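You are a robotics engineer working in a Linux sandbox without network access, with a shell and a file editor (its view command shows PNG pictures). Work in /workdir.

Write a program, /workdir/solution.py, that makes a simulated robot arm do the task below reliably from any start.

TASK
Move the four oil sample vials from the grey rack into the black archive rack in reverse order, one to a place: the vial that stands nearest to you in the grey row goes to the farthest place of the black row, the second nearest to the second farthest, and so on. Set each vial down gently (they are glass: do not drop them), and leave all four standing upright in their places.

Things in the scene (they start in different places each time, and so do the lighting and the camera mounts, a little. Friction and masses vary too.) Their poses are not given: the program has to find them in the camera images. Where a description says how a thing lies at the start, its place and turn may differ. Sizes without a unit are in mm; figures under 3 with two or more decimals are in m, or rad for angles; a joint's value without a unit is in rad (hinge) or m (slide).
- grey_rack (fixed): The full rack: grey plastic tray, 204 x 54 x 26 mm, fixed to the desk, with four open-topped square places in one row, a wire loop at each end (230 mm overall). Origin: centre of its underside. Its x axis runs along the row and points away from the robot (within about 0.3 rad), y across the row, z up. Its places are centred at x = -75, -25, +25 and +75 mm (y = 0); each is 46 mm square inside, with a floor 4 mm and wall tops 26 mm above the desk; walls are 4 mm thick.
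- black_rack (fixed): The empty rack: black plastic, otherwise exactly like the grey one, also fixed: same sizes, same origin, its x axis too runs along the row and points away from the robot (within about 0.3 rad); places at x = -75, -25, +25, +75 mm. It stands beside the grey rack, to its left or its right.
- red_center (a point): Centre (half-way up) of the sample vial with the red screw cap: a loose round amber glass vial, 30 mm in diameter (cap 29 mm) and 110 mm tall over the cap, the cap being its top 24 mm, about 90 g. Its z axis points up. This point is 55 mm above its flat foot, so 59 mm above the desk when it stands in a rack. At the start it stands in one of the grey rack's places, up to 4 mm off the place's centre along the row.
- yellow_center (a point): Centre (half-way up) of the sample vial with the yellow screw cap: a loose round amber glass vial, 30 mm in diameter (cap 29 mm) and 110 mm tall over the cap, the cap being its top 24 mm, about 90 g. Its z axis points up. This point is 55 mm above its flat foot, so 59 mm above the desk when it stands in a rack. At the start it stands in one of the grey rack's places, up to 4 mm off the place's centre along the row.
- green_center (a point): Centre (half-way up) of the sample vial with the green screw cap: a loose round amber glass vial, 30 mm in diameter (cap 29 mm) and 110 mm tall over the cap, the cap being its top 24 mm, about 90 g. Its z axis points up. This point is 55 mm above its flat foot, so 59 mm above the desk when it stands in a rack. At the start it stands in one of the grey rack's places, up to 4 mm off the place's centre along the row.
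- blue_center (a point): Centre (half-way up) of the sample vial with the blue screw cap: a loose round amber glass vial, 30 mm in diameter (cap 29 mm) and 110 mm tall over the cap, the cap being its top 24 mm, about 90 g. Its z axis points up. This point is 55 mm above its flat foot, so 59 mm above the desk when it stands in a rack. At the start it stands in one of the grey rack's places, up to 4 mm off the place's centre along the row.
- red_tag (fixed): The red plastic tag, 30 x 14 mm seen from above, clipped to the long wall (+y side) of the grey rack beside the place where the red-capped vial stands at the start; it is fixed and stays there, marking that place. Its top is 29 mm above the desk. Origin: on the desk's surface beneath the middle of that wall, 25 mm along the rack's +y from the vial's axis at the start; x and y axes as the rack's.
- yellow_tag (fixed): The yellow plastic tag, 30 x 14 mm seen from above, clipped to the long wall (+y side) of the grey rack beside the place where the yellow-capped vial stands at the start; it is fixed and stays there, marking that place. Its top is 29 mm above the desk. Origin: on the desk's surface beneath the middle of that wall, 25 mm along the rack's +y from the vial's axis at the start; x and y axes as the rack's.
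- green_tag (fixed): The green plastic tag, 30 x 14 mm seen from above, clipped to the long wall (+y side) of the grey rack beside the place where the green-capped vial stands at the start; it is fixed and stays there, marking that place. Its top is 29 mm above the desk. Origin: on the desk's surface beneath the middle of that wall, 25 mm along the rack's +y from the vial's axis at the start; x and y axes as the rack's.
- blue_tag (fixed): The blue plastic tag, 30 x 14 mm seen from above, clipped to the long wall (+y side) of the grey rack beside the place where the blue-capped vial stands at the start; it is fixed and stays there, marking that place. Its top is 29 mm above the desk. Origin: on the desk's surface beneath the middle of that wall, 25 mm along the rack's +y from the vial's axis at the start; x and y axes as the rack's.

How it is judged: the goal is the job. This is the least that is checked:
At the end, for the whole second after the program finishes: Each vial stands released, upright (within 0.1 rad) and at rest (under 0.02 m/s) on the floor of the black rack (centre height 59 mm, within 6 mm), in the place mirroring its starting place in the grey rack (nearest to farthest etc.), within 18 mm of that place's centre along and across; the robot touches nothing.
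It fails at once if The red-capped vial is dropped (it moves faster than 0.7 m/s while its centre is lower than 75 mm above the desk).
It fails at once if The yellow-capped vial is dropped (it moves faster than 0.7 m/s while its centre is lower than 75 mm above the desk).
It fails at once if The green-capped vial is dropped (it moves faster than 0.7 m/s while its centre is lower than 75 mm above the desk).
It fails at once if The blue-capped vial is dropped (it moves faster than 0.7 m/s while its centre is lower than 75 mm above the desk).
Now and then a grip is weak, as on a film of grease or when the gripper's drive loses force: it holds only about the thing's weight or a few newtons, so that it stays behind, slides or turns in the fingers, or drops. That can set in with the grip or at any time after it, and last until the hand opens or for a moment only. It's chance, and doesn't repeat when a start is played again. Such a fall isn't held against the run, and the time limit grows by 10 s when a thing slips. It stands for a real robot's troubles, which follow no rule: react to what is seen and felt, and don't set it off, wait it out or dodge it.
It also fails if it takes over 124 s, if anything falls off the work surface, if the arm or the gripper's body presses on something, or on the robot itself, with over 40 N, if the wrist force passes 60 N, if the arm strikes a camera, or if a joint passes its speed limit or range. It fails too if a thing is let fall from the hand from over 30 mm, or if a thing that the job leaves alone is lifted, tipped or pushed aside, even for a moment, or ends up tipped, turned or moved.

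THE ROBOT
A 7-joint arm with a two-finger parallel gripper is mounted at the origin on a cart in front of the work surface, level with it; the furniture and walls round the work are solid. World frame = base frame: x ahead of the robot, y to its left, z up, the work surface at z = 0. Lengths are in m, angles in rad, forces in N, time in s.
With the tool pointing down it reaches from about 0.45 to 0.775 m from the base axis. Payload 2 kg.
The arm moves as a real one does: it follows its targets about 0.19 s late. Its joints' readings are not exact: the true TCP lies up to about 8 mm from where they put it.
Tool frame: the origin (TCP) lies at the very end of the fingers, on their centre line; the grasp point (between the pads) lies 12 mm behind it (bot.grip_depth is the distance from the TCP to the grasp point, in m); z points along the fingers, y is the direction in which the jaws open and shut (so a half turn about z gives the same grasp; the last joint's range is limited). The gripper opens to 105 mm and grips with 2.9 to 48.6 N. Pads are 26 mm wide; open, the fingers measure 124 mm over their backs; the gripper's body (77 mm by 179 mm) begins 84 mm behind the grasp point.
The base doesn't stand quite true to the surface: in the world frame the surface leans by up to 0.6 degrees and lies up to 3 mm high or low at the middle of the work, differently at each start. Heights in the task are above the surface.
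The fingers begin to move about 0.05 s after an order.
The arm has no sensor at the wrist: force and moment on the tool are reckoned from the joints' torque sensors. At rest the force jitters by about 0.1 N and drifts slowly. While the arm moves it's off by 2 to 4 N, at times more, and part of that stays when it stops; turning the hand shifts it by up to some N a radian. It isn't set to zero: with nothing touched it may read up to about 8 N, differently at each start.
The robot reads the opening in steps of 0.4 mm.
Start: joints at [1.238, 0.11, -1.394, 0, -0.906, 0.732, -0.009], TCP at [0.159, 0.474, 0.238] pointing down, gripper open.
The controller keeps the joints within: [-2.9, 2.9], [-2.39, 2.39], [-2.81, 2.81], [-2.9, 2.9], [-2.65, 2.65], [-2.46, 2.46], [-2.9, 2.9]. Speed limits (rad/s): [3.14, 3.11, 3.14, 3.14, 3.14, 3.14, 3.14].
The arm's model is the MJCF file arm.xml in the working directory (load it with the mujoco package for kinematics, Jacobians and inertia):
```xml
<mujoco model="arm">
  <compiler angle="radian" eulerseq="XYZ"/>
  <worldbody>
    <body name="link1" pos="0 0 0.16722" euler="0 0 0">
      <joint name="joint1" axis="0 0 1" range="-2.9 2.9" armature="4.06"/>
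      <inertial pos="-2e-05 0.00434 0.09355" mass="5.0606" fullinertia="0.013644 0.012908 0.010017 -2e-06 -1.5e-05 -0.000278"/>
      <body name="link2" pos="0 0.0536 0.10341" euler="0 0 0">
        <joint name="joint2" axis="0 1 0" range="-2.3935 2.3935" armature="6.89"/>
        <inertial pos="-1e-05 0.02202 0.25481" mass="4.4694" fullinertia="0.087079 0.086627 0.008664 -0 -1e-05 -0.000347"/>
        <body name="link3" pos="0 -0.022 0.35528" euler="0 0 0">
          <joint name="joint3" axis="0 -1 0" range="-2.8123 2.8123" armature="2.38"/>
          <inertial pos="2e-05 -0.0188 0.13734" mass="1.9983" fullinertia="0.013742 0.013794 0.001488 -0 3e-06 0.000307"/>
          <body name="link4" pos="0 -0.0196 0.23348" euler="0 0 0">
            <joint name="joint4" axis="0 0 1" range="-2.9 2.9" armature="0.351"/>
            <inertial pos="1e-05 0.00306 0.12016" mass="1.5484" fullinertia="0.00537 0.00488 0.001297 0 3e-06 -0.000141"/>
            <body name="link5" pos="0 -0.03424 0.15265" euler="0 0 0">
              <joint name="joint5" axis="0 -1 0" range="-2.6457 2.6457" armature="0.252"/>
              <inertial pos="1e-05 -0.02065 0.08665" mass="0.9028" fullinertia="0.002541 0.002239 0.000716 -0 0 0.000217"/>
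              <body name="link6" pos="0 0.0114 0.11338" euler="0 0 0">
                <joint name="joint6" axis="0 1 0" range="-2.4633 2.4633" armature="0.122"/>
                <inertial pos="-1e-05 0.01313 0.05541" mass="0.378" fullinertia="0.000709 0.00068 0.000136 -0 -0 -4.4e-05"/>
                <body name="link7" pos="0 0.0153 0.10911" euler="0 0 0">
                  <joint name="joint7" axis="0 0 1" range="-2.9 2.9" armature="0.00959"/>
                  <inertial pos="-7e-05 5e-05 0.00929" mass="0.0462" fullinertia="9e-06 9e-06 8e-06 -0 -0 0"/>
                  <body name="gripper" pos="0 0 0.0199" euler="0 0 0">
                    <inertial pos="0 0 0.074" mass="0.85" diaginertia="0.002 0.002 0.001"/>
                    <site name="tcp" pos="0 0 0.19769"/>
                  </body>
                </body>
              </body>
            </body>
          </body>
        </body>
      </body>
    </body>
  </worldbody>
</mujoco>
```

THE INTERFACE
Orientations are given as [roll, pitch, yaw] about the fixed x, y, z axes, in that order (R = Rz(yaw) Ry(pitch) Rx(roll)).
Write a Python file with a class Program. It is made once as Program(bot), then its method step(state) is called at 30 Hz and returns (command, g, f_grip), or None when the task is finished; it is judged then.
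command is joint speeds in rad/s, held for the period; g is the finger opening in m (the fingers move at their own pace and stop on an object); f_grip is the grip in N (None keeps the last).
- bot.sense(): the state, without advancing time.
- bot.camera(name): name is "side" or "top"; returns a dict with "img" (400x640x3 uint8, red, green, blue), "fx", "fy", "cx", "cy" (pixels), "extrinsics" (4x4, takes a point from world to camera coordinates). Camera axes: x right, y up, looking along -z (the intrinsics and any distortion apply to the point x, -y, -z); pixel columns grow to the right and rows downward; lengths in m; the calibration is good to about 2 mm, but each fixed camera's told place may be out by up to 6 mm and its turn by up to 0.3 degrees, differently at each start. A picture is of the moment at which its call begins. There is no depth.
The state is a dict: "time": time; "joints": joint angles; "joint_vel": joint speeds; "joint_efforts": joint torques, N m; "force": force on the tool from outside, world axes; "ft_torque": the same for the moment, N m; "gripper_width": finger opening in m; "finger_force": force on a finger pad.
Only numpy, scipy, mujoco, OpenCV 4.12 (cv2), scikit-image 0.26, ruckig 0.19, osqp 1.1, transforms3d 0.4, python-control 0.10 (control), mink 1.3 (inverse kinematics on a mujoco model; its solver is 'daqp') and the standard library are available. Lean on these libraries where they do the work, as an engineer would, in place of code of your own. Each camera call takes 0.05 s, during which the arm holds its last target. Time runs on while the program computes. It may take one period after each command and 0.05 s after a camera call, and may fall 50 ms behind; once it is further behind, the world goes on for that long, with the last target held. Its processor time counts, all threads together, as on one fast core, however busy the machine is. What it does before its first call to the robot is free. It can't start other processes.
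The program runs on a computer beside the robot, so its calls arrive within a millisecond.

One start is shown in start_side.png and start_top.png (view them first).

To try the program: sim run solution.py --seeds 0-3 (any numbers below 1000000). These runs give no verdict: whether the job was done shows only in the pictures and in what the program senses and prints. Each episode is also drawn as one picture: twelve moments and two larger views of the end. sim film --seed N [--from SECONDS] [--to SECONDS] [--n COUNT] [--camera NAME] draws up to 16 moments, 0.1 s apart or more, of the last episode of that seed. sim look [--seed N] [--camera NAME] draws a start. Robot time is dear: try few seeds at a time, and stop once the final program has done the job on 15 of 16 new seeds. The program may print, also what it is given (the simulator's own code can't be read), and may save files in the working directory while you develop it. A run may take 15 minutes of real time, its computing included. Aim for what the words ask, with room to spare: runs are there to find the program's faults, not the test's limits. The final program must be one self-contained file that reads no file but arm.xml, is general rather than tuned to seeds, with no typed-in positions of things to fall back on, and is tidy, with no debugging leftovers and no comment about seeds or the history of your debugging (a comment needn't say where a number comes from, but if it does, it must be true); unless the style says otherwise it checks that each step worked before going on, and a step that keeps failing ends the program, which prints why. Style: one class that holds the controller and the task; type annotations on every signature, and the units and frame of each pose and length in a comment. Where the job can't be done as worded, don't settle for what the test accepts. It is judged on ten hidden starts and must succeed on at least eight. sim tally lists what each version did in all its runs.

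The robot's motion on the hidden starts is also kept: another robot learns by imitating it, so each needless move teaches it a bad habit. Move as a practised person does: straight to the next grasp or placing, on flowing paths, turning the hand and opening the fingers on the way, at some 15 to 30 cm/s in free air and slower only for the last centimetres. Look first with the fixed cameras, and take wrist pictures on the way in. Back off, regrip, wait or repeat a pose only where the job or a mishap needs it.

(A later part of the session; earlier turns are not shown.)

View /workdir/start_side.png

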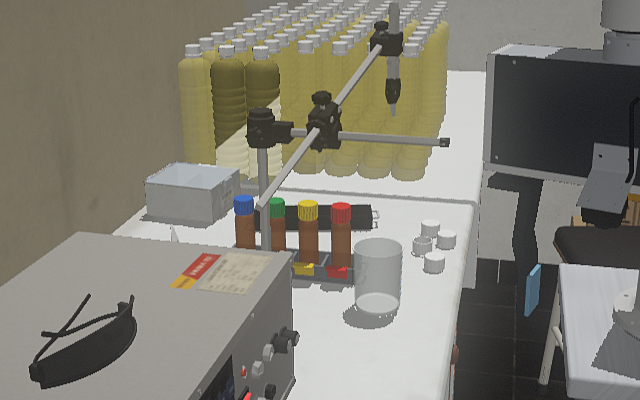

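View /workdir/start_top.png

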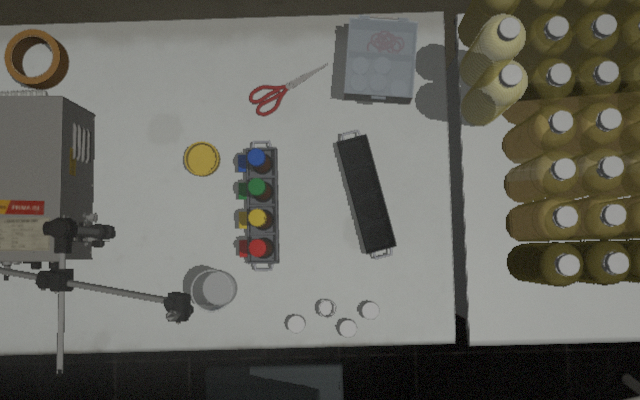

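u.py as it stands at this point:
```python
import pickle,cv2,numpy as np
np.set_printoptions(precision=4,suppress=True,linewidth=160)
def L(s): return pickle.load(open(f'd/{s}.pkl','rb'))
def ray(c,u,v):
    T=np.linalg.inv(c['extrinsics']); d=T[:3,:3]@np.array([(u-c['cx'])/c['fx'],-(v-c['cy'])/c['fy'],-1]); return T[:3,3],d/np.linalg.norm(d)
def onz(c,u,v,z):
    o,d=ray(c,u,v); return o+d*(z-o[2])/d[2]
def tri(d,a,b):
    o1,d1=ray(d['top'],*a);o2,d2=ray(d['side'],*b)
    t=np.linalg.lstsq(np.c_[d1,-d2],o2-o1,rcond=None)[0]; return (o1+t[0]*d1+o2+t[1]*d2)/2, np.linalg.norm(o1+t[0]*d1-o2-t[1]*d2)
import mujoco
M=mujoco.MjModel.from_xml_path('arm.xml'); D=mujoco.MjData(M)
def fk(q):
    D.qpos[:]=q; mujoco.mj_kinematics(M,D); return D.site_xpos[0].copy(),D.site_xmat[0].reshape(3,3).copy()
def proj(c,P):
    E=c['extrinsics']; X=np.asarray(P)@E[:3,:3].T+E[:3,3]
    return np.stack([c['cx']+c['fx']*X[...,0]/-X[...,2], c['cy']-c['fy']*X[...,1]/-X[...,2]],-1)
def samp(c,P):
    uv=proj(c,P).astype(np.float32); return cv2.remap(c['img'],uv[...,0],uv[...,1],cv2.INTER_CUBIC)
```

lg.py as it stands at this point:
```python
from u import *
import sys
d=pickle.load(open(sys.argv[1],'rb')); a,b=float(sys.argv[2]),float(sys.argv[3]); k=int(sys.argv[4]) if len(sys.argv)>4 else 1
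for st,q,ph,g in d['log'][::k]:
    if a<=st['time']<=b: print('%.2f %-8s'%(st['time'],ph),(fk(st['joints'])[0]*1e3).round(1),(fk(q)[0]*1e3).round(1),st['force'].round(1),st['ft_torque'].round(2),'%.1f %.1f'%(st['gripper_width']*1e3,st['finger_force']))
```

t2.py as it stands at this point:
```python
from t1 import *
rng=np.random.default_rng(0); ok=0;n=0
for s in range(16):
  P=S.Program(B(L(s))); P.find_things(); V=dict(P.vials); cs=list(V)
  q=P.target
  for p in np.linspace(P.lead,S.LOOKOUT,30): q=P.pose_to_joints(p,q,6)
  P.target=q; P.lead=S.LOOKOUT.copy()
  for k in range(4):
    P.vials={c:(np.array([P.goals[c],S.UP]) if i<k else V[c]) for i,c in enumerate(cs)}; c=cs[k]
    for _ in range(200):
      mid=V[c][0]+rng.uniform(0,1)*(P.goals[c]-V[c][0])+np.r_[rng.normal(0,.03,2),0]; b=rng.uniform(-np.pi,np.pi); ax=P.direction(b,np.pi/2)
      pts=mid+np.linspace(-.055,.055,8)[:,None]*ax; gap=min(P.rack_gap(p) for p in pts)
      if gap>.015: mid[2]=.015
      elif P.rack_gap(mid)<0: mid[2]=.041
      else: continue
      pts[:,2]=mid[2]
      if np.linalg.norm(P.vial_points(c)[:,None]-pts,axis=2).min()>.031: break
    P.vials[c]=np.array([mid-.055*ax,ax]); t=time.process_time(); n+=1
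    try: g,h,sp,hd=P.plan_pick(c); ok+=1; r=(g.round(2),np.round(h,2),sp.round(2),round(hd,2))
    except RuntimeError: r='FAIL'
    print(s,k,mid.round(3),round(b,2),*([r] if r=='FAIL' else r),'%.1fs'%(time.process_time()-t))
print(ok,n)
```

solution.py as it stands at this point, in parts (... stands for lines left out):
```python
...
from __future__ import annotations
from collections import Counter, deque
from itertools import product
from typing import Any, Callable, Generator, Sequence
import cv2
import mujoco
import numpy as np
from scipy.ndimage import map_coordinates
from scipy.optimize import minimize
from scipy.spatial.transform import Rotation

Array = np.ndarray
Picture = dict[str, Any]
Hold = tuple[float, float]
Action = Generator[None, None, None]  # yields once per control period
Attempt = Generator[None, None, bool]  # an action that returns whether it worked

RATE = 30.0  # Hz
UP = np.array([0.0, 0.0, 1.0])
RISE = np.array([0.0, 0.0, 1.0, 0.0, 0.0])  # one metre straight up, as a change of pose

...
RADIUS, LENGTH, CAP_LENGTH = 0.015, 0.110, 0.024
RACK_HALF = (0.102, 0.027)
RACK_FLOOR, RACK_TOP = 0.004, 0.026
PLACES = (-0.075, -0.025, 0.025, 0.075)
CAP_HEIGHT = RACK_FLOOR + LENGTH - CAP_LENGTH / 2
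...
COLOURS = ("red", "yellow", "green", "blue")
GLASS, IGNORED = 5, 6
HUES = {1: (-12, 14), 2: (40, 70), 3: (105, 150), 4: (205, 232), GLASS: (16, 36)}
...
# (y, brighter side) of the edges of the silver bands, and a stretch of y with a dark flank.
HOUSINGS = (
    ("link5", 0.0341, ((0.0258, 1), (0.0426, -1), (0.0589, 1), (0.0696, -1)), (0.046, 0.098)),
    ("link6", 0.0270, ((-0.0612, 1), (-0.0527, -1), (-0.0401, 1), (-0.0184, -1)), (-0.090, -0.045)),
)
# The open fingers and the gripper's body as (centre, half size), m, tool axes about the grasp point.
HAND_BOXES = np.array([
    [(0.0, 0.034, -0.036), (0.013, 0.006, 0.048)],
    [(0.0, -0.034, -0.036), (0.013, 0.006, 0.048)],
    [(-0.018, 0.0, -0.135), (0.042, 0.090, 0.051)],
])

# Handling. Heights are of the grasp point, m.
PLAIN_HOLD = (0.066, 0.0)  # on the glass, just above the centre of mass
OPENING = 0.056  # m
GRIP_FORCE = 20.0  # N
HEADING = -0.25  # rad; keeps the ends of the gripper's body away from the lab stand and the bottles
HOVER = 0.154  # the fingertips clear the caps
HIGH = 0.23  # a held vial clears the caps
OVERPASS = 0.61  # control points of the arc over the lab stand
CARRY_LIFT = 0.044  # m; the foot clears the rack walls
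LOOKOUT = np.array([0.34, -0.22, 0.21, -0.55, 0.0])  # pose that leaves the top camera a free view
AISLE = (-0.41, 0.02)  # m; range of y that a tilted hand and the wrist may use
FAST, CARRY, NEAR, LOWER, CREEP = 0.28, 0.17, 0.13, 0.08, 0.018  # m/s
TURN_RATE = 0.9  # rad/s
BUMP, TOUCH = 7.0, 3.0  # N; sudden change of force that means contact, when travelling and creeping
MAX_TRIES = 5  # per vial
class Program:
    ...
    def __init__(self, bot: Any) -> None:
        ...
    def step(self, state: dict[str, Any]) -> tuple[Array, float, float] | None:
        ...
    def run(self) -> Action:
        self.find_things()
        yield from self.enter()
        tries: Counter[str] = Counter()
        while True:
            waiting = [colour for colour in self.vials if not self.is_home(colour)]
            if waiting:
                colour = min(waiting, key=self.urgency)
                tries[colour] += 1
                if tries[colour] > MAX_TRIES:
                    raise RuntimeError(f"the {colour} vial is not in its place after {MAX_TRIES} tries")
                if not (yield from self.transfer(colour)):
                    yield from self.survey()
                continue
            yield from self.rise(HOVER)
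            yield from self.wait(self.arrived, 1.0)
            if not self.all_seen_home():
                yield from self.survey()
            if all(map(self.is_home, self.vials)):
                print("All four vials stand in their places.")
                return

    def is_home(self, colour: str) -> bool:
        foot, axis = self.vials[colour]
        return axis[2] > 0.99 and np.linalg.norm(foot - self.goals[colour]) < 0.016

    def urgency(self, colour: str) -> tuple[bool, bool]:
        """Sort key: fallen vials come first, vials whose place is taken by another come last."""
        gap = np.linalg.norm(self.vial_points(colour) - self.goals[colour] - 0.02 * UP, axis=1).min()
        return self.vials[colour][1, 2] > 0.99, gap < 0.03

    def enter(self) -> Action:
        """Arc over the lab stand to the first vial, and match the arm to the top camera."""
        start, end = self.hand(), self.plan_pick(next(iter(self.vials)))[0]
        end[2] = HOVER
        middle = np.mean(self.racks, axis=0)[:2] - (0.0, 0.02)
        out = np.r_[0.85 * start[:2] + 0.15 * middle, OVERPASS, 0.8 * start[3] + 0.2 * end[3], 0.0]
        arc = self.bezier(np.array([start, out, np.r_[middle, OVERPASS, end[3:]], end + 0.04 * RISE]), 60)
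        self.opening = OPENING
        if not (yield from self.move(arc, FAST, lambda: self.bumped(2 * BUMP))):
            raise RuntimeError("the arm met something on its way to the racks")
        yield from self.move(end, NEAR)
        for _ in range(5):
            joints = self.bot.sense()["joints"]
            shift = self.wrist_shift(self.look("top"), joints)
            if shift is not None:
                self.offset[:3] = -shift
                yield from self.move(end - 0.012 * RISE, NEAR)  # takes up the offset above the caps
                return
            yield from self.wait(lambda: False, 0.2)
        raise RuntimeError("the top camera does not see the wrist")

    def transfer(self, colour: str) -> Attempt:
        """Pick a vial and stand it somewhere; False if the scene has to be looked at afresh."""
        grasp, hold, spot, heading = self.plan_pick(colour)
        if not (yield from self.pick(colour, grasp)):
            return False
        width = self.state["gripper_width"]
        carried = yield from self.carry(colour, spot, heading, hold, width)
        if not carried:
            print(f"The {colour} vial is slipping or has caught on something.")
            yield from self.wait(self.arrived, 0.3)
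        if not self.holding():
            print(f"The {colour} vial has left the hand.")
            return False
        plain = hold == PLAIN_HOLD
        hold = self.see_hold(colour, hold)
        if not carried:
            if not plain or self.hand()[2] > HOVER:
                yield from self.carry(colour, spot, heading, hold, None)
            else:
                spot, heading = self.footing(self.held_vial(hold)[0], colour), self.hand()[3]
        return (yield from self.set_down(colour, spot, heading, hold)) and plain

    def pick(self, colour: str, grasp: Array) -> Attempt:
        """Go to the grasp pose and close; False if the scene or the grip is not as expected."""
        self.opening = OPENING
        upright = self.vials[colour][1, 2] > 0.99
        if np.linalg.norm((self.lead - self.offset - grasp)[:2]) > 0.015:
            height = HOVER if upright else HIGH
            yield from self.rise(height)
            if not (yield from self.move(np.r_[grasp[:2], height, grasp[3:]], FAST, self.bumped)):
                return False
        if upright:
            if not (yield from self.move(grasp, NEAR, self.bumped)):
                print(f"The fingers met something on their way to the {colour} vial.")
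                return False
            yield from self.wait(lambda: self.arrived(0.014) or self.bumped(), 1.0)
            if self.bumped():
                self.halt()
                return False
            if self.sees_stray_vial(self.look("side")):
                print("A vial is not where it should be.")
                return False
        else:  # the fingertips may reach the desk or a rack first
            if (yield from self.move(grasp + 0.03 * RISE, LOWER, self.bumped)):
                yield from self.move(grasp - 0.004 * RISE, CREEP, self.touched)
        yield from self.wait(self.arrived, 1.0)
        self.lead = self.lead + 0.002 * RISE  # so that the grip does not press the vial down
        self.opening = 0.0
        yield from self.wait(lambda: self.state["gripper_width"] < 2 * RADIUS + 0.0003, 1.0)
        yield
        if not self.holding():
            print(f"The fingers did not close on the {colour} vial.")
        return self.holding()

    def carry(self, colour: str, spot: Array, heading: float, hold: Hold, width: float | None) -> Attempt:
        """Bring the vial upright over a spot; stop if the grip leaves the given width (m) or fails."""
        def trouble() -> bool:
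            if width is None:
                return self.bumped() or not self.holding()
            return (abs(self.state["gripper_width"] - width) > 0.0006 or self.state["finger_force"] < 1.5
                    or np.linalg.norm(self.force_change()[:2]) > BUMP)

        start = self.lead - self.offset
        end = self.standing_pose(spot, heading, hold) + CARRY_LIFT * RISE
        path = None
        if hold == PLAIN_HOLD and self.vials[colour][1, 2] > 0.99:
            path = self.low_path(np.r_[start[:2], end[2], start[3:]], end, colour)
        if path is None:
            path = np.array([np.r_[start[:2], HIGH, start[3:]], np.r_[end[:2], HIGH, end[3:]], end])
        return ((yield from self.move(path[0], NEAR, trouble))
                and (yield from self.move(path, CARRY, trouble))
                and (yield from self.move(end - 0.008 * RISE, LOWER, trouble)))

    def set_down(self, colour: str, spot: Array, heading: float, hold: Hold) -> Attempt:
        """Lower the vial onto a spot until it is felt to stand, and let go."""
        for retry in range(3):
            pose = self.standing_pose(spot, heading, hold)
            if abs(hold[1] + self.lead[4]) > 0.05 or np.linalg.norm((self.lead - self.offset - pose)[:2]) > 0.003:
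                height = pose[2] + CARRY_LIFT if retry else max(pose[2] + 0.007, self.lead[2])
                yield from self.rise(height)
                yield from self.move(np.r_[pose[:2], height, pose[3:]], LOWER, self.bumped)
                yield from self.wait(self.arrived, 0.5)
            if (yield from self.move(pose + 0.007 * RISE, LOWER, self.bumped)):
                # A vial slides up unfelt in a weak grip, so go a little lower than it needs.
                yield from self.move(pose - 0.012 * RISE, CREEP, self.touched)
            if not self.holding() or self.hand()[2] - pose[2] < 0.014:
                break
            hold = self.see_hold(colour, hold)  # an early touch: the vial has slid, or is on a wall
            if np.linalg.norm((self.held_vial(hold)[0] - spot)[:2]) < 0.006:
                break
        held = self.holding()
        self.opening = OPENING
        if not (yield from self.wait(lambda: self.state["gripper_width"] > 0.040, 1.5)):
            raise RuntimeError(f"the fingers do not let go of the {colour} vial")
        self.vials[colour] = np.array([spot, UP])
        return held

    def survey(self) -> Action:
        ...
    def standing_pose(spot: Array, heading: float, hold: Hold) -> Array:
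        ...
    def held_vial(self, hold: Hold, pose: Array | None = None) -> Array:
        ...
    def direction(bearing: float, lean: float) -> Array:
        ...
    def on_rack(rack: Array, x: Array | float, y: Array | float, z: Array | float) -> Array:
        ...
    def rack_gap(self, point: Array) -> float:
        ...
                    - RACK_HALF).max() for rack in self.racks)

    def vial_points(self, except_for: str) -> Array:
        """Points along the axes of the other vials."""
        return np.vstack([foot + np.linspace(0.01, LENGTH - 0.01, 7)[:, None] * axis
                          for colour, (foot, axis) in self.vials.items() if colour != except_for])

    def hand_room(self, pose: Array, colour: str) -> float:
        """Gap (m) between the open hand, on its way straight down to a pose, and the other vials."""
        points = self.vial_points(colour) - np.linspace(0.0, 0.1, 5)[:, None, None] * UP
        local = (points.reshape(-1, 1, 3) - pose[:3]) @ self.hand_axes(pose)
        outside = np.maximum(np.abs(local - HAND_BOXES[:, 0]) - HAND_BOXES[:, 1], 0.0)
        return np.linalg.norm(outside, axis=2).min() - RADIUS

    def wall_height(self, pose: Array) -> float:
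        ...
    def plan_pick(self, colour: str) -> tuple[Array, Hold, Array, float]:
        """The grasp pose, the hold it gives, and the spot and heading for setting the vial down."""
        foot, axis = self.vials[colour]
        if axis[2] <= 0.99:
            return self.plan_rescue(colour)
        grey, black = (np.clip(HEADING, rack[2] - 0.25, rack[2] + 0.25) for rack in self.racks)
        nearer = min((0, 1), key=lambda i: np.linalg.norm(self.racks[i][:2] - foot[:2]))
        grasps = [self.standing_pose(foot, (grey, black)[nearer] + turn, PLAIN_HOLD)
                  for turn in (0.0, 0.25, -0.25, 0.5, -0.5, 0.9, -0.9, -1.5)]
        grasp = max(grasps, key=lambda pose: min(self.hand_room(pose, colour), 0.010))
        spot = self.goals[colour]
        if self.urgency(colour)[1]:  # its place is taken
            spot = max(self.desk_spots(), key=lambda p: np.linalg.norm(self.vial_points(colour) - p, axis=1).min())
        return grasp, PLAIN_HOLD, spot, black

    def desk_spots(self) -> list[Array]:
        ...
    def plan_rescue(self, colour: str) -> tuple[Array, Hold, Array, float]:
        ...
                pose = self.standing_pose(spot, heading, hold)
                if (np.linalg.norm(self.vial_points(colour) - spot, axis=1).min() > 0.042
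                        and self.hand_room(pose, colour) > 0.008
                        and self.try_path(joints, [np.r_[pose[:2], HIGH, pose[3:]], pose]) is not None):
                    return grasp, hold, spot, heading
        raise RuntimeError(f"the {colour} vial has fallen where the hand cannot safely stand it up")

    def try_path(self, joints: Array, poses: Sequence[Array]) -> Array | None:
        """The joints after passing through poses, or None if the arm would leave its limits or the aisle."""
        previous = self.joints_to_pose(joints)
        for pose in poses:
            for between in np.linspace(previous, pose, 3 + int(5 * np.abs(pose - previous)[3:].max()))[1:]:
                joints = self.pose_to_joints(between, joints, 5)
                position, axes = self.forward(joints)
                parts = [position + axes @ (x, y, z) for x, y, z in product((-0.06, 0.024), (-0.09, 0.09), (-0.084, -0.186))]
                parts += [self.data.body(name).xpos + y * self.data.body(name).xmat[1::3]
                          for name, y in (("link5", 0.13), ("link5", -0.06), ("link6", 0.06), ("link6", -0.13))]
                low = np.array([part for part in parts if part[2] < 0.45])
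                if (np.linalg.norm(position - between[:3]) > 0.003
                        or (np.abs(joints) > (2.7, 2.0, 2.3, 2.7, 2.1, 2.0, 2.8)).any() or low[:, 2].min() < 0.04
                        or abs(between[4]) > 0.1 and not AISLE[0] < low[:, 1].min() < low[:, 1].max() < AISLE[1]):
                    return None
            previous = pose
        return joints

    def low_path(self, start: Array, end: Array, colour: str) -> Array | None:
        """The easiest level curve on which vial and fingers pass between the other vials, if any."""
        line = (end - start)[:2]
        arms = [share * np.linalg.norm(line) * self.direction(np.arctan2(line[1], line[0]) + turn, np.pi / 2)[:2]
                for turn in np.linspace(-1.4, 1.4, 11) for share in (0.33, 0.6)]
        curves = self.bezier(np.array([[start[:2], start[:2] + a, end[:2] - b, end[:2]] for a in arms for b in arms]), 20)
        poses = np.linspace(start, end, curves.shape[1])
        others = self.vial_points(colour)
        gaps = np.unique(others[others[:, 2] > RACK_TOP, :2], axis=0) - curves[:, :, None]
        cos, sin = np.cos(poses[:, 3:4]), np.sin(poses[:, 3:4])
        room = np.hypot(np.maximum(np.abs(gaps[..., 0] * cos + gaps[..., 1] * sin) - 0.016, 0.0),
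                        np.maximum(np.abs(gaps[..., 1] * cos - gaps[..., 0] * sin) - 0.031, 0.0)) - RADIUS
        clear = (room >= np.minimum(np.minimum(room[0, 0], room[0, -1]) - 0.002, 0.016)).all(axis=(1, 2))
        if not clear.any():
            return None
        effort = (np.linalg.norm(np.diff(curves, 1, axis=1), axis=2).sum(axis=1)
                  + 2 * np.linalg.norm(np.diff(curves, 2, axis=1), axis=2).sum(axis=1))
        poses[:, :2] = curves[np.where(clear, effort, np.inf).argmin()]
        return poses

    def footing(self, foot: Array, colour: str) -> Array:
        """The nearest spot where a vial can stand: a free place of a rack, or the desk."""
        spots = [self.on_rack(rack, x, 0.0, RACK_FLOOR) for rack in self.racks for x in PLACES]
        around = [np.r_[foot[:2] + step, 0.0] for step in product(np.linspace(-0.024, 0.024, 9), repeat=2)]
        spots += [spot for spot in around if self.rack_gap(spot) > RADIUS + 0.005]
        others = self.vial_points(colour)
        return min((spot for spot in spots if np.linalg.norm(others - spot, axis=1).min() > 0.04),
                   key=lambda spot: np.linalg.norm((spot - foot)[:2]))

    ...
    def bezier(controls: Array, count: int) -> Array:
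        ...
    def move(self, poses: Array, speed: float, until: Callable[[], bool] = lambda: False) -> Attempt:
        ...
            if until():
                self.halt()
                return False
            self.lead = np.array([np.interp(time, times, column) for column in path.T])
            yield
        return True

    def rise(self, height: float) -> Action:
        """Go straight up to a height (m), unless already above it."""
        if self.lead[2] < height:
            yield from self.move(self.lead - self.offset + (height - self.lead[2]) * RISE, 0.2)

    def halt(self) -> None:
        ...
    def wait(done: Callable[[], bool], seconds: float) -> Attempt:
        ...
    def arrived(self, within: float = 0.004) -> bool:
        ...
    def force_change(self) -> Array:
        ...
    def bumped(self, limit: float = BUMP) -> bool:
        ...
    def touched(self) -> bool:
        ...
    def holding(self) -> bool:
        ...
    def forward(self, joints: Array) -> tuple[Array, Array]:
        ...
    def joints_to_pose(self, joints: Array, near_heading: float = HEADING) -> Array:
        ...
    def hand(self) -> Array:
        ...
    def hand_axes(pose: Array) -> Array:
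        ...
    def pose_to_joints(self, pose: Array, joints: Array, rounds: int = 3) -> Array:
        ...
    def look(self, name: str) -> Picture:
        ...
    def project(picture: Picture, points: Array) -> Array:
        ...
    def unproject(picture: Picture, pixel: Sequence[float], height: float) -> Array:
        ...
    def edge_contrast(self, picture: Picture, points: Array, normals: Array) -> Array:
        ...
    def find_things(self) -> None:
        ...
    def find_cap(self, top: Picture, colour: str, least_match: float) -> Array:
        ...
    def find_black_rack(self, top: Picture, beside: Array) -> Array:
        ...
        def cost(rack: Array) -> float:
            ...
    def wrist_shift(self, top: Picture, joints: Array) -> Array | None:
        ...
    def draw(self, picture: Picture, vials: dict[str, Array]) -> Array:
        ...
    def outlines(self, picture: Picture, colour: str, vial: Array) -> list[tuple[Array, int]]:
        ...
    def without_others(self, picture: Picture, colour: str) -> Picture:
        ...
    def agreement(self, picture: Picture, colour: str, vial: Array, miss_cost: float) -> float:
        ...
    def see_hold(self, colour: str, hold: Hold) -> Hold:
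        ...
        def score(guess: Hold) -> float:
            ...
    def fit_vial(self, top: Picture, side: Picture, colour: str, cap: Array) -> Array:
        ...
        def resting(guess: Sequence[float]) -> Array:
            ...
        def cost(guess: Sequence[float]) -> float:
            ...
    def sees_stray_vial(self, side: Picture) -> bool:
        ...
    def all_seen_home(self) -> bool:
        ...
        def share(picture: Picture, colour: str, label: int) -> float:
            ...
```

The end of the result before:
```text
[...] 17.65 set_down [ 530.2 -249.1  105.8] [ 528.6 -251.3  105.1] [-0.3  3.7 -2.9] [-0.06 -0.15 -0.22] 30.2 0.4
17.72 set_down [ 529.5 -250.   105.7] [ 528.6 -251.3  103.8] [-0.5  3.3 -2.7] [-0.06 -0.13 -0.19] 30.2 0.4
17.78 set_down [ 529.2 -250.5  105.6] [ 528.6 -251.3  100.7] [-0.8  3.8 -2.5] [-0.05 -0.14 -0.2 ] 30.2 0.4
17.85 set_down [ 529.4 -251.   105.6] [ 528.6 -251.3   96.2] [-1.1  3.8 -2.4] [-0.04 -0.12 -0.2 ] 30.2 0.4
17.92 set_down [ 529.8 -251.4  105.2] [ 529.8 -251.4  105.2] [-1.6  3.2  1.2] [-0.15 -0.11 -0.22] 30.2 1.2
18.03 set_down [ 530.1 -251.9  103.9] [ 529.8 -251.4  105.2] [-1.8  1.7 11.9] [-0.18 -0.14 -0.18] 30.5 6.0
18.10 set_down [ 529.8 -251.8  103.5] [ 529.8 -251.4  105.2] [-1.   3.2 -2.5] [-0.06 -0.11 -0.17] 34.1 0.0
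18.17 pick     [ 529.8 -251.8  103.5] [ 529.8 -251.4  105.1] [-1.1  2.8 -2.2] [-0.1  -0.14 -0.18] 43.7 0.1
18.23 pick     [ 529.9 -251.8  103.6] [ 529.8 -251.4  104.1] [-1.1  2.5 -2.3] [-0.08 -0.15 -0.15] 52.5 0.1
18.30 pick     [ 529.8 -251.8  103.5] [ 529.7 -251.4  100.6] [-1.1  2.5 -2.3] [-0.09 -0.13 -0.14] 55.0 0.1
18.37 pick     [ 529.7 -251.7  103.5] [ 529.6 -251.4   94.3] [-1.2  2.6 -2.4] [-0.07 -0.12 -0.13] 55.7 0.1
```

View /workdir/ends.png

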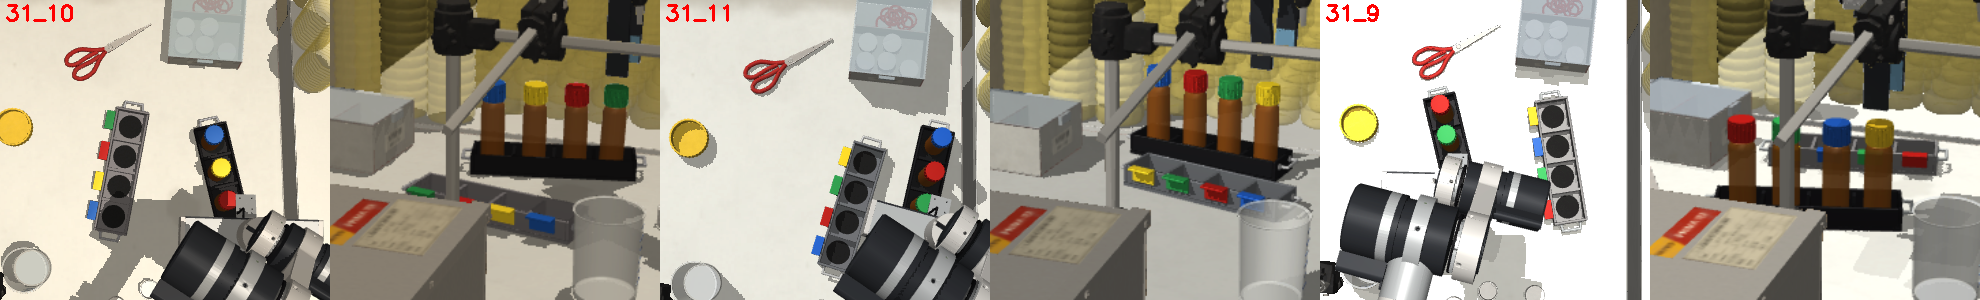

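```bash
cd /workdir; python -c "
from u import *
d=pickle.load(open('logs/222175946.pkl','rb')); r=[]
for n,st,c in d['pics'][-5:]:
  if n=='side':
    u,v=proj(c,fk(st['joints'])[0]).astype(int); r.append(cv2.resize(c['img'][v-60:v+70,u-45:u+45],None,fx=5,fy=5,interpolation=cv2.INTER_CUBIC)); print(st['time'])
cv2.imwrite('z.png',np.hstack(r)[:,:,::-1])"; python lg.py logs/222175946.pkl 22.2 23.7 2
```

View /workdir/z.png

```text
21.3833
23.8333
24.2833
25.2167
22.23 carry    [ 626.1 -125.5   67.5] [ 628.  -126.5   95.1] [ 3.   4.1 -0.5] [-0.25  0.21  0.24] 29.5 20.0
22.30 carry    [ 627.5 -125.8   75.1] [ 623.4 -127.5  100.1] [ 2.3  5.  -0.1] [-0.39  0.05  0.55] 29.5 20.0
22.37 carry    [ 628.5 -126.    84.1] [ 615.1 -129.6  102.2] [3.6 4.7 0.7] [-0.34  0.09  0.4 ] 30.2 0.8
22.43 carry    [ 627.5 -125.8   91.9] [ 604.7 -132.4  102.5] [ 4.3  4.8 -1.6] [-0.39  0.18  0.33] 29.5 9.6
22.50 carry    [ 625.  -125.5   99.5] [ 593.9 -135.8  102.5] [4.9 4.5 1.1] [-0.24  0.02  0.24] 29.5 20.0
22.57 carry    [ 618.  -126.7  103.6] [ 583.2 -139.7  102.5] [5.  4.4 1.2] [-0.22  0.17  0.17] 29.5 20.0
22.63 carry    [ 608.5 -129.3  104.9] [ 572.7 -143.8  102.5] [4.4 4.9 1.1] [-0.27  0.15  0.27] 29.5 20.0
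22.70 carry    [ 598.3 -132.6  105.4] [ 562.3 -148.4  102.5] [3.3 5.3 0.1] [-0.39  0.18  0.41] 29.5 20.0
22.77 carry    [ 588.  -136.4  105.9] [ 552.1 -153.3  102.5] [3.3 4.3 1.1] [-0.19  0.05  0.26] 29.5 20.0
22.83 carry    [ 577.8 -140.6  106.2] [ 542.  -158.5  102.5] [ 2.4  5.2 -0.1] [-0.41  0.12  0.49] 29.5 20.0
22.90 carry    [ 567.6 -145.1  106.3] [ 532.1 -164.1  102.5] [2.8 5.2 2.6] [-0.12 -0.21  0.42] 29.5 20.0
22.97 carry    [ 557.4 -150.   106.4] [ 522.5 -170.1  102.5] [2.7 5.3 0.7] [-0.34  0.04  0.46] 29.5 20.0
23.03 carry    [ 547.4 -155.2  106.4] [ 513.1 -176.4  102.5] [3.1 5.  0.6] [-0.34  0.13  0.37] 29.5 20.0
23.10 carry    [ 537.6 -160.8  106.4] [ 503.9 -183.   102.5] [3.7 5.2 0.8] [-0.31  0.14  0.31] 29.5 20.0
23.17 carry    [ 527.9 -166.7  106.4] [ 495.1 -190.1  102.5] [4.1 5.  1.1] [-0.26  0.16  0.24] 29.5 20.0
23.23 carry    [ 518.5 -173.   106.4] [ 486.6 -197.7  102.5] [ 3.1  5.4 -0.2] [-0.45  0.23  0.38] 29.5 20.0
23.30 carry    [ 509.4 -179.7  106.3] [ 478.6 -205.7  102.5] [ 3.   5.  -0.2] [-0.41  0.22  0.34] 29.5 20.0
23.37 carry    [ 500.6 -186.8  106.3] [ 471.2 -214.2  102.5] [3.3 4.6 1. ] [-0.22  0.08  0.22] 29.5 20.0
23.43 carry    [ 492.1 -194.3  106.3] [ 464.4 -223.2  102.5] [3.2 4.8 1. ] [-0.24  0.09  0.26] 29.5 20.0
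23.50 carry    [ 484.1 -202.3  106.3] [ 458.5 -232.8  102.5] [2.9 4.9 0.8] [-0.26  0.09  0.29] 29.5 20.0
23.57 carry    [ 476.7 -210.7  106.3] [ 453.7 -243.   102.5] [3.8 6.1 1.4] [-0.34  0.12  0.36] 29.5 20.0
23.63 carry    [ 470.  -219.7  106.3] [ 450.3 -253.7  102.5] [2.9 5.8 0.8] [-0.35  0.12  0.38] 29.5 20.0
23.70 carry    [ 464.1 -229.1  106.3] [ 448.4 -264.7  102.5] [4.2 6.4 0.1] [-0.49  0.34  0.29] 29.5 20.0
```

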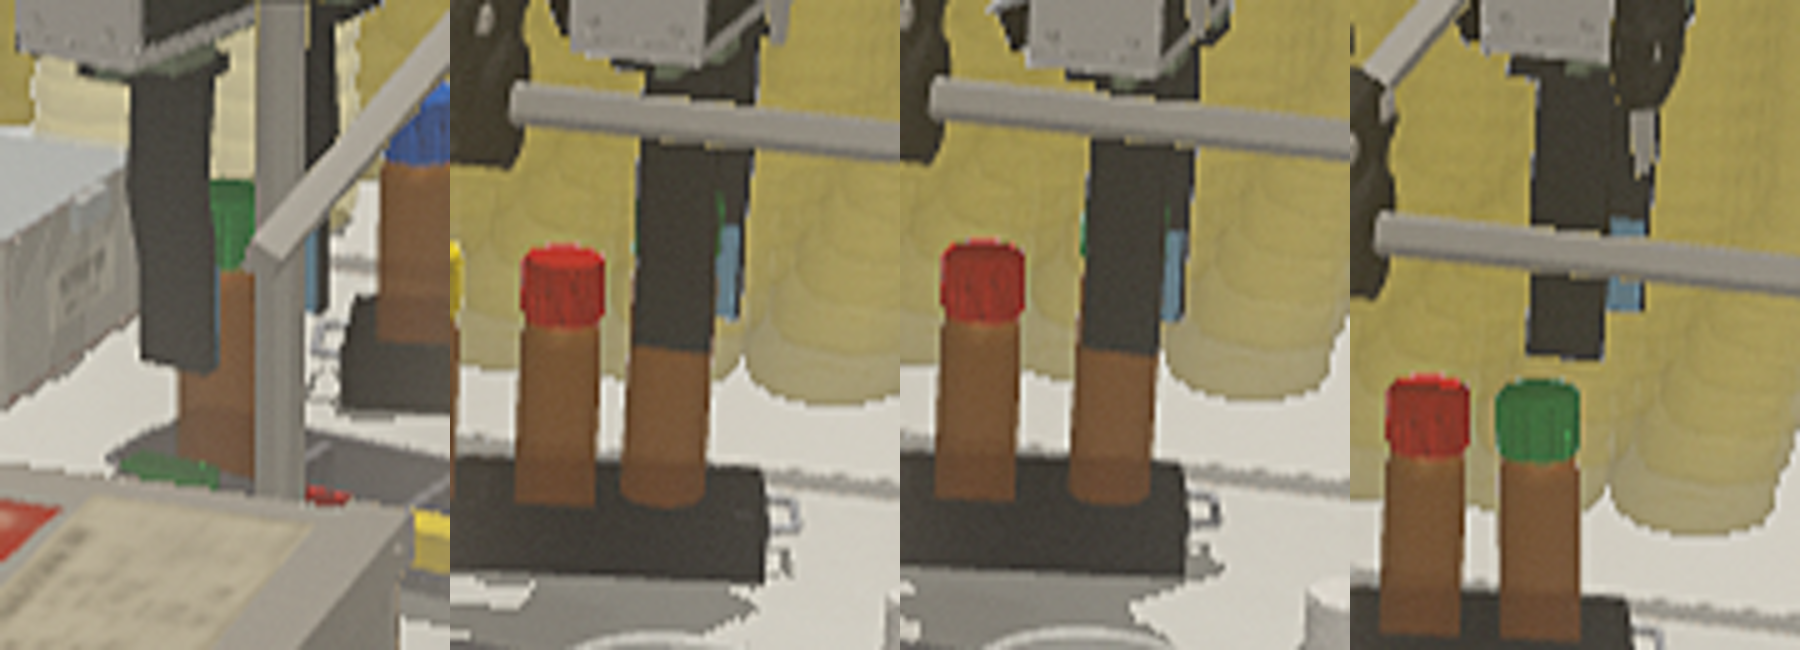

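```bash
cd /workdir; python -c "
from u import *
import glob
for f in sorted(glob.glob('logs/222*')):
  l=pickle.load(open(f,'rb'))['log']; F=np.array([x[0]['force'] for x in l]); ph=np.array([x[2] for x in l]); z=np.array([fk(x[0]['joints'])[0][2] for x in l])
  dev=np.array([F[i]-np.median(F[max(0,i-8):i+1],0) for i in range(len(F))]); b=np.hypot(np.linalg.norm(dev[:,:2],axis=1),np.maximum(dev[:,2],0))
  free=z>.066
  print(f,'free max %.1f z %.1f lat %.1f'%(b[free].max(),dev[free,2].max(),np.linalg.norm(dev[ph=='carry',:2],axis=1).max()),[(round(l[i][0]['time'],1),ph[i].item(),round(z[i]*1e3)) for i in np.nonzero(free&(dev[:,2]>3))[0]])
"
python - <<'E'
s=open('/workdir/solution.py').read()
def rep(a,b,new):
    global s
    i=s.index(a); j=s.index(b,i); s=s[:i]+new+s[j:]
rep('        tries: Counter[str]','            yield from self.rise(HOVER)\n','''        tries: Counter[str] = Counter()
        while True:
            waiting = sorted((colour for colour in self.vials if not self.is_home(colour)), key=self.urgency)
            if waiting:
                colour, plan = next(((c, plan) for c in waiting if (plan := self.plan_transfer(c))), (waiting[0], None))
                if plan is None:
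                    raise RuntimeError(f"the {colour} vial has ended up where the hand cannot safely deal with it")
                tries[colour] += 1
                if tries[colour] > MAX_TRIES:
                    raise RuntimeError(f"the {colour} vial is not in its place after {MAX_TRIES} tries")
                if not (yield from self.transfer(colour, plan)):
                    yield from self.survey()
                continue
''')
rep('    def urgency','    def enter','''    def urgency(self, colour: str) -> bool:
        """Sort key: fallen vials come first."""
        return self.is_upright(colour)

''')
s=s.replace('''        foot, axis = self.vials[colour]
        return axis[2] > 0.99 and np.linalg.norm(foot - self.goals[colour]) < 0.016

    def urgency(self, colour: str) -> bool:
        """Sort key: fallen vials come first."""
        return self.is_upright(colour)
''','''        return self.is_upright(colour) and np.linalg.norm(self.vials[colour][0] - self.goals[colour]) < 0.016

    def is_upright(self, colour: str) -> bool:
        return self.vials[colour][1, 2] > 0.99
''').replace("key=self.urgency)","key=self.is_upright)")
s=s.replace("self.hand(), self.plan_pick(next(iter(self.vials)))[0]\n        end[2] = HOVER","self.hand(), np.r_[next(iter(self.vials.values()))[0, :2], HOVER, self.heading_for(self.racks[0]), 0.0]")
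rep('    def transfer','    def pick','''    def transfer(self, colour: str, plan: Plan) -> Attempt:
        """Pick a vial and stand it somewhere; False if the scene has to be looked at afresh."""
        grasp, planned, spot, heading = plan
        if not (yield from self.pick(colour, grasp)):
            return False
        carried = yield from self.carry(colour, spot, heading, planned, self.state["gripper_width"])
        if not carried:
            print(f"The {colour} vial is slipping or has caught on something.")
        if not self.holding():
            print(f"The {colour} vial has left the hand.")
            return False
        hold, plain = self.see_hold(colour, planned), planned == PLAIN_HOLD
        if carried:
            if hold != planned:
                yield from self.line_up(self.standing_pose(spot, heading, hold), CARRY_LIFT)
        elif plain and self.hand()[2] < HOVER:  # stand it where it is, for a fresh grip
            spot, heading = self.footing(self.held_vial(hold)[0], colour), self.hand()[3]
            yield from self.line_up(self.standing_pose(spot, heading, hold), 0.0)
        elif not (yield from self.carry(colour, spot, heading, hold, None)):
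            return False
        return (yield from self.set_down(colour, spot, heading, hold)) and plain

''')
s=s.replace("upright = self.vials[colour][1, 2] > 0.99","upright = self.is_upright(colour)").replace("and self.vials[colour][1, 2] > 0.99:","and self.is_upright(colour):")
rep('        else:  # the fingertips may','        yield from self.wait(self.arrived, 1.0)','''        else:  # the fingertips may reach the desk or a rack first
            self.opening = NARROW_OPENING
            if (yield from self.move(grasp + 0.03 * RISE, LOWER, self.bumped)):
                yield from self.feel_down(grasp - 0.004 * RISE)
''')
rep('    def set_down','        held = self.holding()','''    def line_up(self, pose: Array, lift: float) -> Action:
        """Come to rest over a pose, at least lift (m) above it."""
        yield from self.rise(pose[2] + lift)
        yield from self.move(np.r_[pose[:2], self.lead[2], pose[3:]], LOWER, self.bumped)
        yield from self.wait(lambda: self.arrived(0.003) and np.allclose(self.trail[0], self.lead), 0.7)

    def set_down(self, colour: str, spot: Array, heading: float, hold: Hold) -> Attempt:
        """Lower the vial onto a spot until it is felt to stand, and let go."""
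        for retry in range(3):
            pose = self.standing_pose(spot, heading, hold)
            if retry:
                yield from self.line_up(pose, CARRY_LIFT)
            if self.lead[2] < pose[2] + 0.007 or (yield from self.move(pose + 0.007 * RISE, LOWER, self.bumped)):
                # A vial slides up unfelt in a weak grip, so go a little lower than it needs.
                yield from self.feel_down(pose - 0.012 * RISE)
            if self.hand()[2] - pose[2] > 0.012:  # an early touch: the vial has slid, or it is on a wall
                hold = self.see_hold(colour, hold)
            if not self.holding() or self.held_vial(hold)[0, 2] - spot[2] < 0.012:
                break
''')
s=s.replace('''    def rise(self''','''    def feel_down(self, pose: Array) -> Action:
        """Creep to a pose, or until a touch that lasts when the arm has stopped."""
        while not (yield from self.move(pose, CREEP, self.touched)):
            level = np.median(self.forces, axis=0)
            yield from self.wait(lambda: False, 0.07)
            change = self.forces[-1] - level
            if change[2] > TOUCH or np.linalg.norm(change) > BUMP:
                return

    def rise(self''')
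rep('    def hand_room','    def try_path','''    def is_free(self, spot: Array, colour: str) -> bool:
        """Whether the other vials leave room for this one to stand on a spot."""
        return np.linalg.norm((self.vial_points(colour) - spot)[:, :2], axis=1).min() > 0.035

    def hand_room(self, pose: Array, colour: str) -> float:
        """Gap (m) between the open hand, on its way straight down to a pose, and the other vials."""
        points = self.vial_points(colour) - np.linspace(0.0, 0.1, 5)[:, None, None] * UP
        local = (points.reshape(-1, 1, 3) - pose[:3]) @ self.hand_axes(pose)
        outside = np.maximum(np.abs(local - HAND_BOXES[:, 0]) - HAND_BOXES[:, 1], 0.0)
        return np.linalg.norm(outside, axis=2).min() - RADIUS

    def wall_height(self, pose: Array) -> float:
        """How far (m) above a pose the rack walls would stop the open hand."""
        lines = [(x, y) for x in np.linspace(-0.1, 0.1, 41) for y in (-0.025, 0.025)]
        lines += [(x, y) for x in np.linspace(-0.1, 0.1, 5) for y in np.linspace(-0.02, 0.02, 9)]
        walls = np.vstack([self.on_rack(rack, *np.transpose(lines), RACK_TOP) for rack in self.racks])
        for lift in np.arange(0.0, 0.04, 0.004):
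            local = (walls[:, None] - pose[:3] - lift * UP) @ self.hand_axes(pose)
            if not (np.abs(local - HAND_BOXES[:, 0]) < HAND_BOXES[:, 1] + 0.001).all(axis=2).any():
                return lift
        return 0.04

    def desk_spots(self) -> list[Array]:
        """Bare spots on the desk beside the racks, the farthest first."""
        spots = [self.on_rack(rack, x, y, 0.0) for rack, x, y in
                 product(self.racks, (-0.075, 0.0, 0.075), (-0.18, -0.12, -0.06, 0.06, 0.12, 0.18))]
        return sorted((p for p in spots if self.rack_gap(p) > 0.03 and AISLE[0] + 0.08 < p[1] < AISLE[1] - 0.08),
                      key=lambda spot: -spot[0])

    @staticmethod
    def heading_for(rack: Array) -> float:
        """As near to HEADING as leaves the fingers room between the vials of a rack."""
        return np.clip(HEADING, rack[2] - 0.25, rack[2] + 0.25)

    def plan_transfer(self, colour: str) -> Plan | None:
        if not self.is_upright(colour):
            return self.plan_rescue(colour)
        foot = self.vials[colour][0]
        rack = min(self.racks, key=lambda rack: np.linalg.norm(rack[:2] - foot[:2]))
        grasps = [self.standing_pose(foot, self.heading_for(rack) + turn, PLAIN_HOLD)
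                  for turn in (0.0, 0.25, -0.25, 0.5, -0.5, 0.9, -0.9, -1.5)]
        grasp = max(grasps, key=lambda pose: min(self.hand_room(pose, colour), 0.008))
        if self.hand_room(grasp, colour) < 0.0 or not self.is_free(self.goals[colour], colour):
            return None
        return grasp, PLAIN_HOLD, self.goals[colour], self.heading_for(self.racks[1])

    def plan_rescue(self, colour: str) -> Plan | None:
        """Plan for a leaning or lying vial: grasp it across its axis and turn it upright.

        If the hand cannot lean as far as the vial does, it ends up tilted the other way; the vial
        is then stood on the desk, to be picked again from above.
        """
        foot, axis = self.vials[colour]
        lean, bearing = np.arccos(axis[2]), np.arctan2(axis[1], axis[0])
        twists = [twist for twist in (0.0, 0.5, 0.8, 1.05, 1.3, 1.55) if -0.1 < lean - twist < 0.85]
        options = []
        for side, twist, reach in product((1, -1), twists, (0.090, 0.075, 0.060, 0.045)):
            heading = (bearing + (side < 0) * np.pi - HEADING + np.pi) % (2 * np.pi) + HEADING - np.pi
            grasp = np.r_[foot + reach * axis, heading, side * (lean - twist)]
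            room, blocked = self.hand_room(grasp, colour), self.wall_height(grasp)
            if room > 0.003 and blocked < 0.02:
                cost = blocked - min(room, 0.015) + 0.01 * twist + 0.002 * abs(heading - HEADING) - 0.1 * reach
                options.append((cost, grasp, (reach, side * twist)))
        spots = [spot for spot in self.desk_spots() if self.is_free(spot, colour)]
        for _, grasp, hold in sorted(options, key=lambda option: option[0]):
            above = np.r_[grasp[:2], HIGH, grasp[3:]]
            joints = self.try_path(self.target, [above, grasp, above])
            if joints is None:
                continue
            # Leaning back towards the robot's base suits the arm best.
            ends = [(spot, np.arctan2(spot[1], spot[0]) + turn + (hold[1] < 0) * np.sign(grasp[3]) * np.pi)
                    for turn in (0.0, 0.4, -0.4, 0.8, -0.8) for spot in spots]
            if hold[1] == 0.0 and self.is_free(self.goals[colour], colour):
                ends.insert(0, (self.goals[colour], self.heading_for(self.racks[1])))
            for spot, heading in ends:
                pose = self.standing_pose(spot, heading, hold)
                if (self.hand_room(pose, colour) > 0.006
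                        and self.try_path(joints, [np.r_[pose[:2], HIGH, pose[3:]], pose]) is not None):
                    return grasp, hold, spot, heading
        return None

''')
s=s.replace('''        others = self.vial_points(colour)
        return min((spot for spot in spots if np.linalg.norm(others - spot, axis=1).min() > 0.04),
                   key=lambda spot: np.linalg.norm((spot - foot)[:2]))''','''        return min((spot for spot in spots if self.is_free(spot, colour)), key=lambda spot: np.linalg.norm((spot - foot)[:2]))''')
s=s.replace("Action = Gen","Plan = tuple[Array, Hold, Array, float]  # grasp pose, its hold, foot spot and heading for setting down\nAction = Gen")
s=s.replace("OPENING = 0.056  # m","OPENING, NARROW_OPENING = 0.056, 0.048  # m; for a standing and for a fallen vial")
s=s.replace("(0.0, 0.034, -0.036), (0.013, 0.006, 0.048)","(0.0, 0.031, -0.036), (0.013, 0.007, 0.048)").replace("(0.0, -0.034, -0.036), (0.013, 0.006, 0.048)","(0.0, -0.031, -0.036), (0.013, 0.007, 0.048)")
open('/workdir/solution.py','w').write(s)
E
python - <<'E'
s=open('/workdir/t2.py').read()
i=s.index('    try: g,h')
s=s[:i]+'''    r=P.plan_transfer(c); how='now'
    if r is None:
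      how='later'
      for o in cs[k+1:]:
        if P.plan_transfer(o): P.vials[o]=np.array([P.goals[o],S.UP])
      r=P.plan_transfer(c)
    ok+=r is not None
    if r is None:
      f,a=P.vials[c]; g=[np.r_[f+x*a,b,0] for x in (.045,.06,.075,.09)]
      print(s,k,mid.round(3),round(b,2),'FAIL','%.1fs'%(time.process_time()-t),[(round(P.hand_room(x,c)*1e3),round(P.wall_height(x)*1e3)) for x in g],sum(P.is_home(o) for o in cs))
print(ok,n)
'''
open('/workdir/t2.py','w').write(s)
E
OMP_NUM_THREADS=1 python t2.py
```

```text
logs/222034989.pkl free max 3.2 z 2.7 lat 2.7 []
logs/222035450.pkl free max 3.5 z 2.8 lat 2.6 []
logs/222035960.pkl free max 3.7 z 2.4 lat 3.3 []
logs/222038812.pkl free max 2.7 z 2.1 lat 2.6 []
logs/222064465.pkl free max 3.4 z 2.5 lat 2.2 []
logs/222083786.pkl free max 3.9 z 2.6 lat 3.7 []
logs/222175946.pkl free max 13.9 z 13.5 lat 2.2 [(19.2, 'set_down', 70), (19.2, 'set_down', 70), (19.2, 'set_down', 70), (24.3, 'set_down', 91)]
logs/222188460.pkl free max 15.0 z 14.6 lat 2.5 [(8.6, 'set_down', 67), (8.7, 'set_down', 66), (17.9, 'set_down', 105), (18.0, 'set_down', 104), (18.0, 'set_down', 104)]
logs/222209077.pkl free max 11.9 z 11.7 lat 3.1 [(9.2, 'set_down', 78), (9.2, 'set_down', 77), (9.2, 'set_down', 77), (20.9, 'carry', 102), (22.1, 'set_down', 101), (22.2, 'set_down', 98), (22.3, 'set_down', 96)]
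0 1 [ 0.595 -0.267  0.041] -2.04 FAIL 1.2s [(-10, 0), (-15, 0), (-15, 0), (-1, 0)] 3
1 0 [ 0.543 -0.151  0.015] 2.78 FAIL 0.1s [(-15, 24), (-15, 28), (-15, 24), (-15, 24)] 3
1 3 [ 0.633 -0.231  0.041] 2.19 FAIL 2.5s [(35, 0), (22, 0), (11, 0), (7, 0)] 3
2 0 [ 0.571 -0.33   0.041] -1.45 FAIL 1.1s [(10, 0), (21, 0), (34, 0), (48, 0)] 2
2 1 [ 0.547 -0.304  0.041] -1.92 FAIL 0.4s [(-14, 0), (-14, 0), (-9, 0), (6, 0)] 3
2 2 [ 0.51  -0.238  0.015] 3.01 FAIL 0.1s [(-15, 28), (-15, 28), (-15, 24), (-15, 24)] 3
2 3 [ 0.544 -0.23   0.015] 2.91 FAIL 0.0s [(-15, 0), (-15, 0), (-15, 0), (-15, 0)] 3
3 0 [ 0.442 -0.299  0.041] -2.75 FAIL 2.3s [(71, 0), (79, 0), (89, 0), (100, 0)] 3
4 0 [ 0.589 -0.248  0.041] -1.9 FAIL 1.0s [(-10, 0), (-10, 0), (-5, 0), (7, 0)] 2
4 3 [ 0.622 -0.149  0.041] 1.88 FAIL 2.6s [(17, 0), (29, 0), (43, 0), (57, 0)] 3
5 0 [ 0.61  -0.111  0.041] 3.12 FAIL 1.8s [(26, 0), (14, 0), (7, 0), (6, 0)] 2
5 1 [ 0.486 -0.192  0.041] 1.82 FAIL 2.0s [(31, 0), (18, 0), (9, 0), (6, 0)] 3
5 2 [ 0.523 -0.175  0.041] 1.56 FAIL 2.3s [(10, 0), (8, 0), (6, 0), (6, 0)] 3
5 3 [ 0.465 -0.053  0.041] 2.02 FAIL 3.4s [(16, 0), (29, 0), (42, 0), (56, 0)] 3
6 2 [ 0.523 -0.152  0.015] 2.75 FAIL 0.4s [(-14, 0), (-14, 0), (-14, 0), (-14, 24)] 3
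7 0 [ 0.657 -0.065  0.041] 2.14 FAIL 1.3s [(6, 0), (4, 0), (-2, 0), (-2, 0)] 3
7 1 [ 0.603 -0.082  0.041] -0.82 FAIL 0.0s [(-3, 0), (-5, 0), (-5, 0), (1, 0)] 3
7 3 [ 0.622 -0.195  0.041] 1.98 FAIL 2.1s [(56, 0), (41, 0), (28, 0), (16, 0)] 3
9 1 [ 0.597 -0.211  0.015] -3.0 FAIL 0.1s [(10, 28), (6, 28), (5, 24), (5, 24)] 3
9 2 [ 0.585 -0.252  0.041] -0.52 FAIL 0.7s [(58, 0), (65, 0), (74, 0), (84, 0)] 3
9 3 [ 0.526 -0.107  0.041] -1.15 FAIL 0.0s [(-11, 0), (-15, 0), (-15, 0), (0, 0)] 3
10 1 [ 0.556 -0.25   0.041] 0.54 FAIL 0.6s [(6, 0), (-4, 0), (-15, 0), (-15, 0)] 2
10 2 [ 0.555 -0.136  0.041] -1.99 FAIL 3.8s [(37, 0), (24, 0), (12, 0), (6, 0)] 3
11 0 [ 0.454 -0.21   0.041] -0.62 FAIL 0.6s [(9, 0), (6, 0), (6, 0), (6, 0)] 3
11 2 [ 0.505 -0.284  0.041] -2.97 FAIL 7.8s [(12, 0), (23, 0), (36, 0), (50, 0)] 2
11 3 [ 0.483 -0.282  0.041] -1.72 FAIL 0.5s [(6, 0), (-9, 0), (-15, 0), (-15, 0)] 3
12 1 [ 0.528 -0.145  0.015] -0.21 FAIL 0.0s [(18, 28), (18, 28), (18, 28), (18, 28)] 3
13 0 [ 0.614 -0.093  0.041] 0.6 FAIL 1.6s [(7, 0), (15, 0), (27, 0), (40, 0)] 2
14 0 [ 0.647 -0.088  0.015] -3.14 FAIL 0.1s [(-15, 0), (-15, 0), (-15, 24), (-15, 24)] 3
14 2 [ 0.591 -0.153  0.041] 1.7 FAIL 2.4s [(61, 0), (46, 0), (33, 0), (20, 0)] 3
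15 1 [ 0.5   -0.124  0.041] 2.14 FAIL 2.7s [(80, 0), (95, 0), (109, 0), (124, 0)] 3
15 2 [ 0.578 -0.15   0.041] 1.3 FAIL 2.5s [(71, 0), (86, 0), (100, 0), (115, 0)] 3
32 64
```

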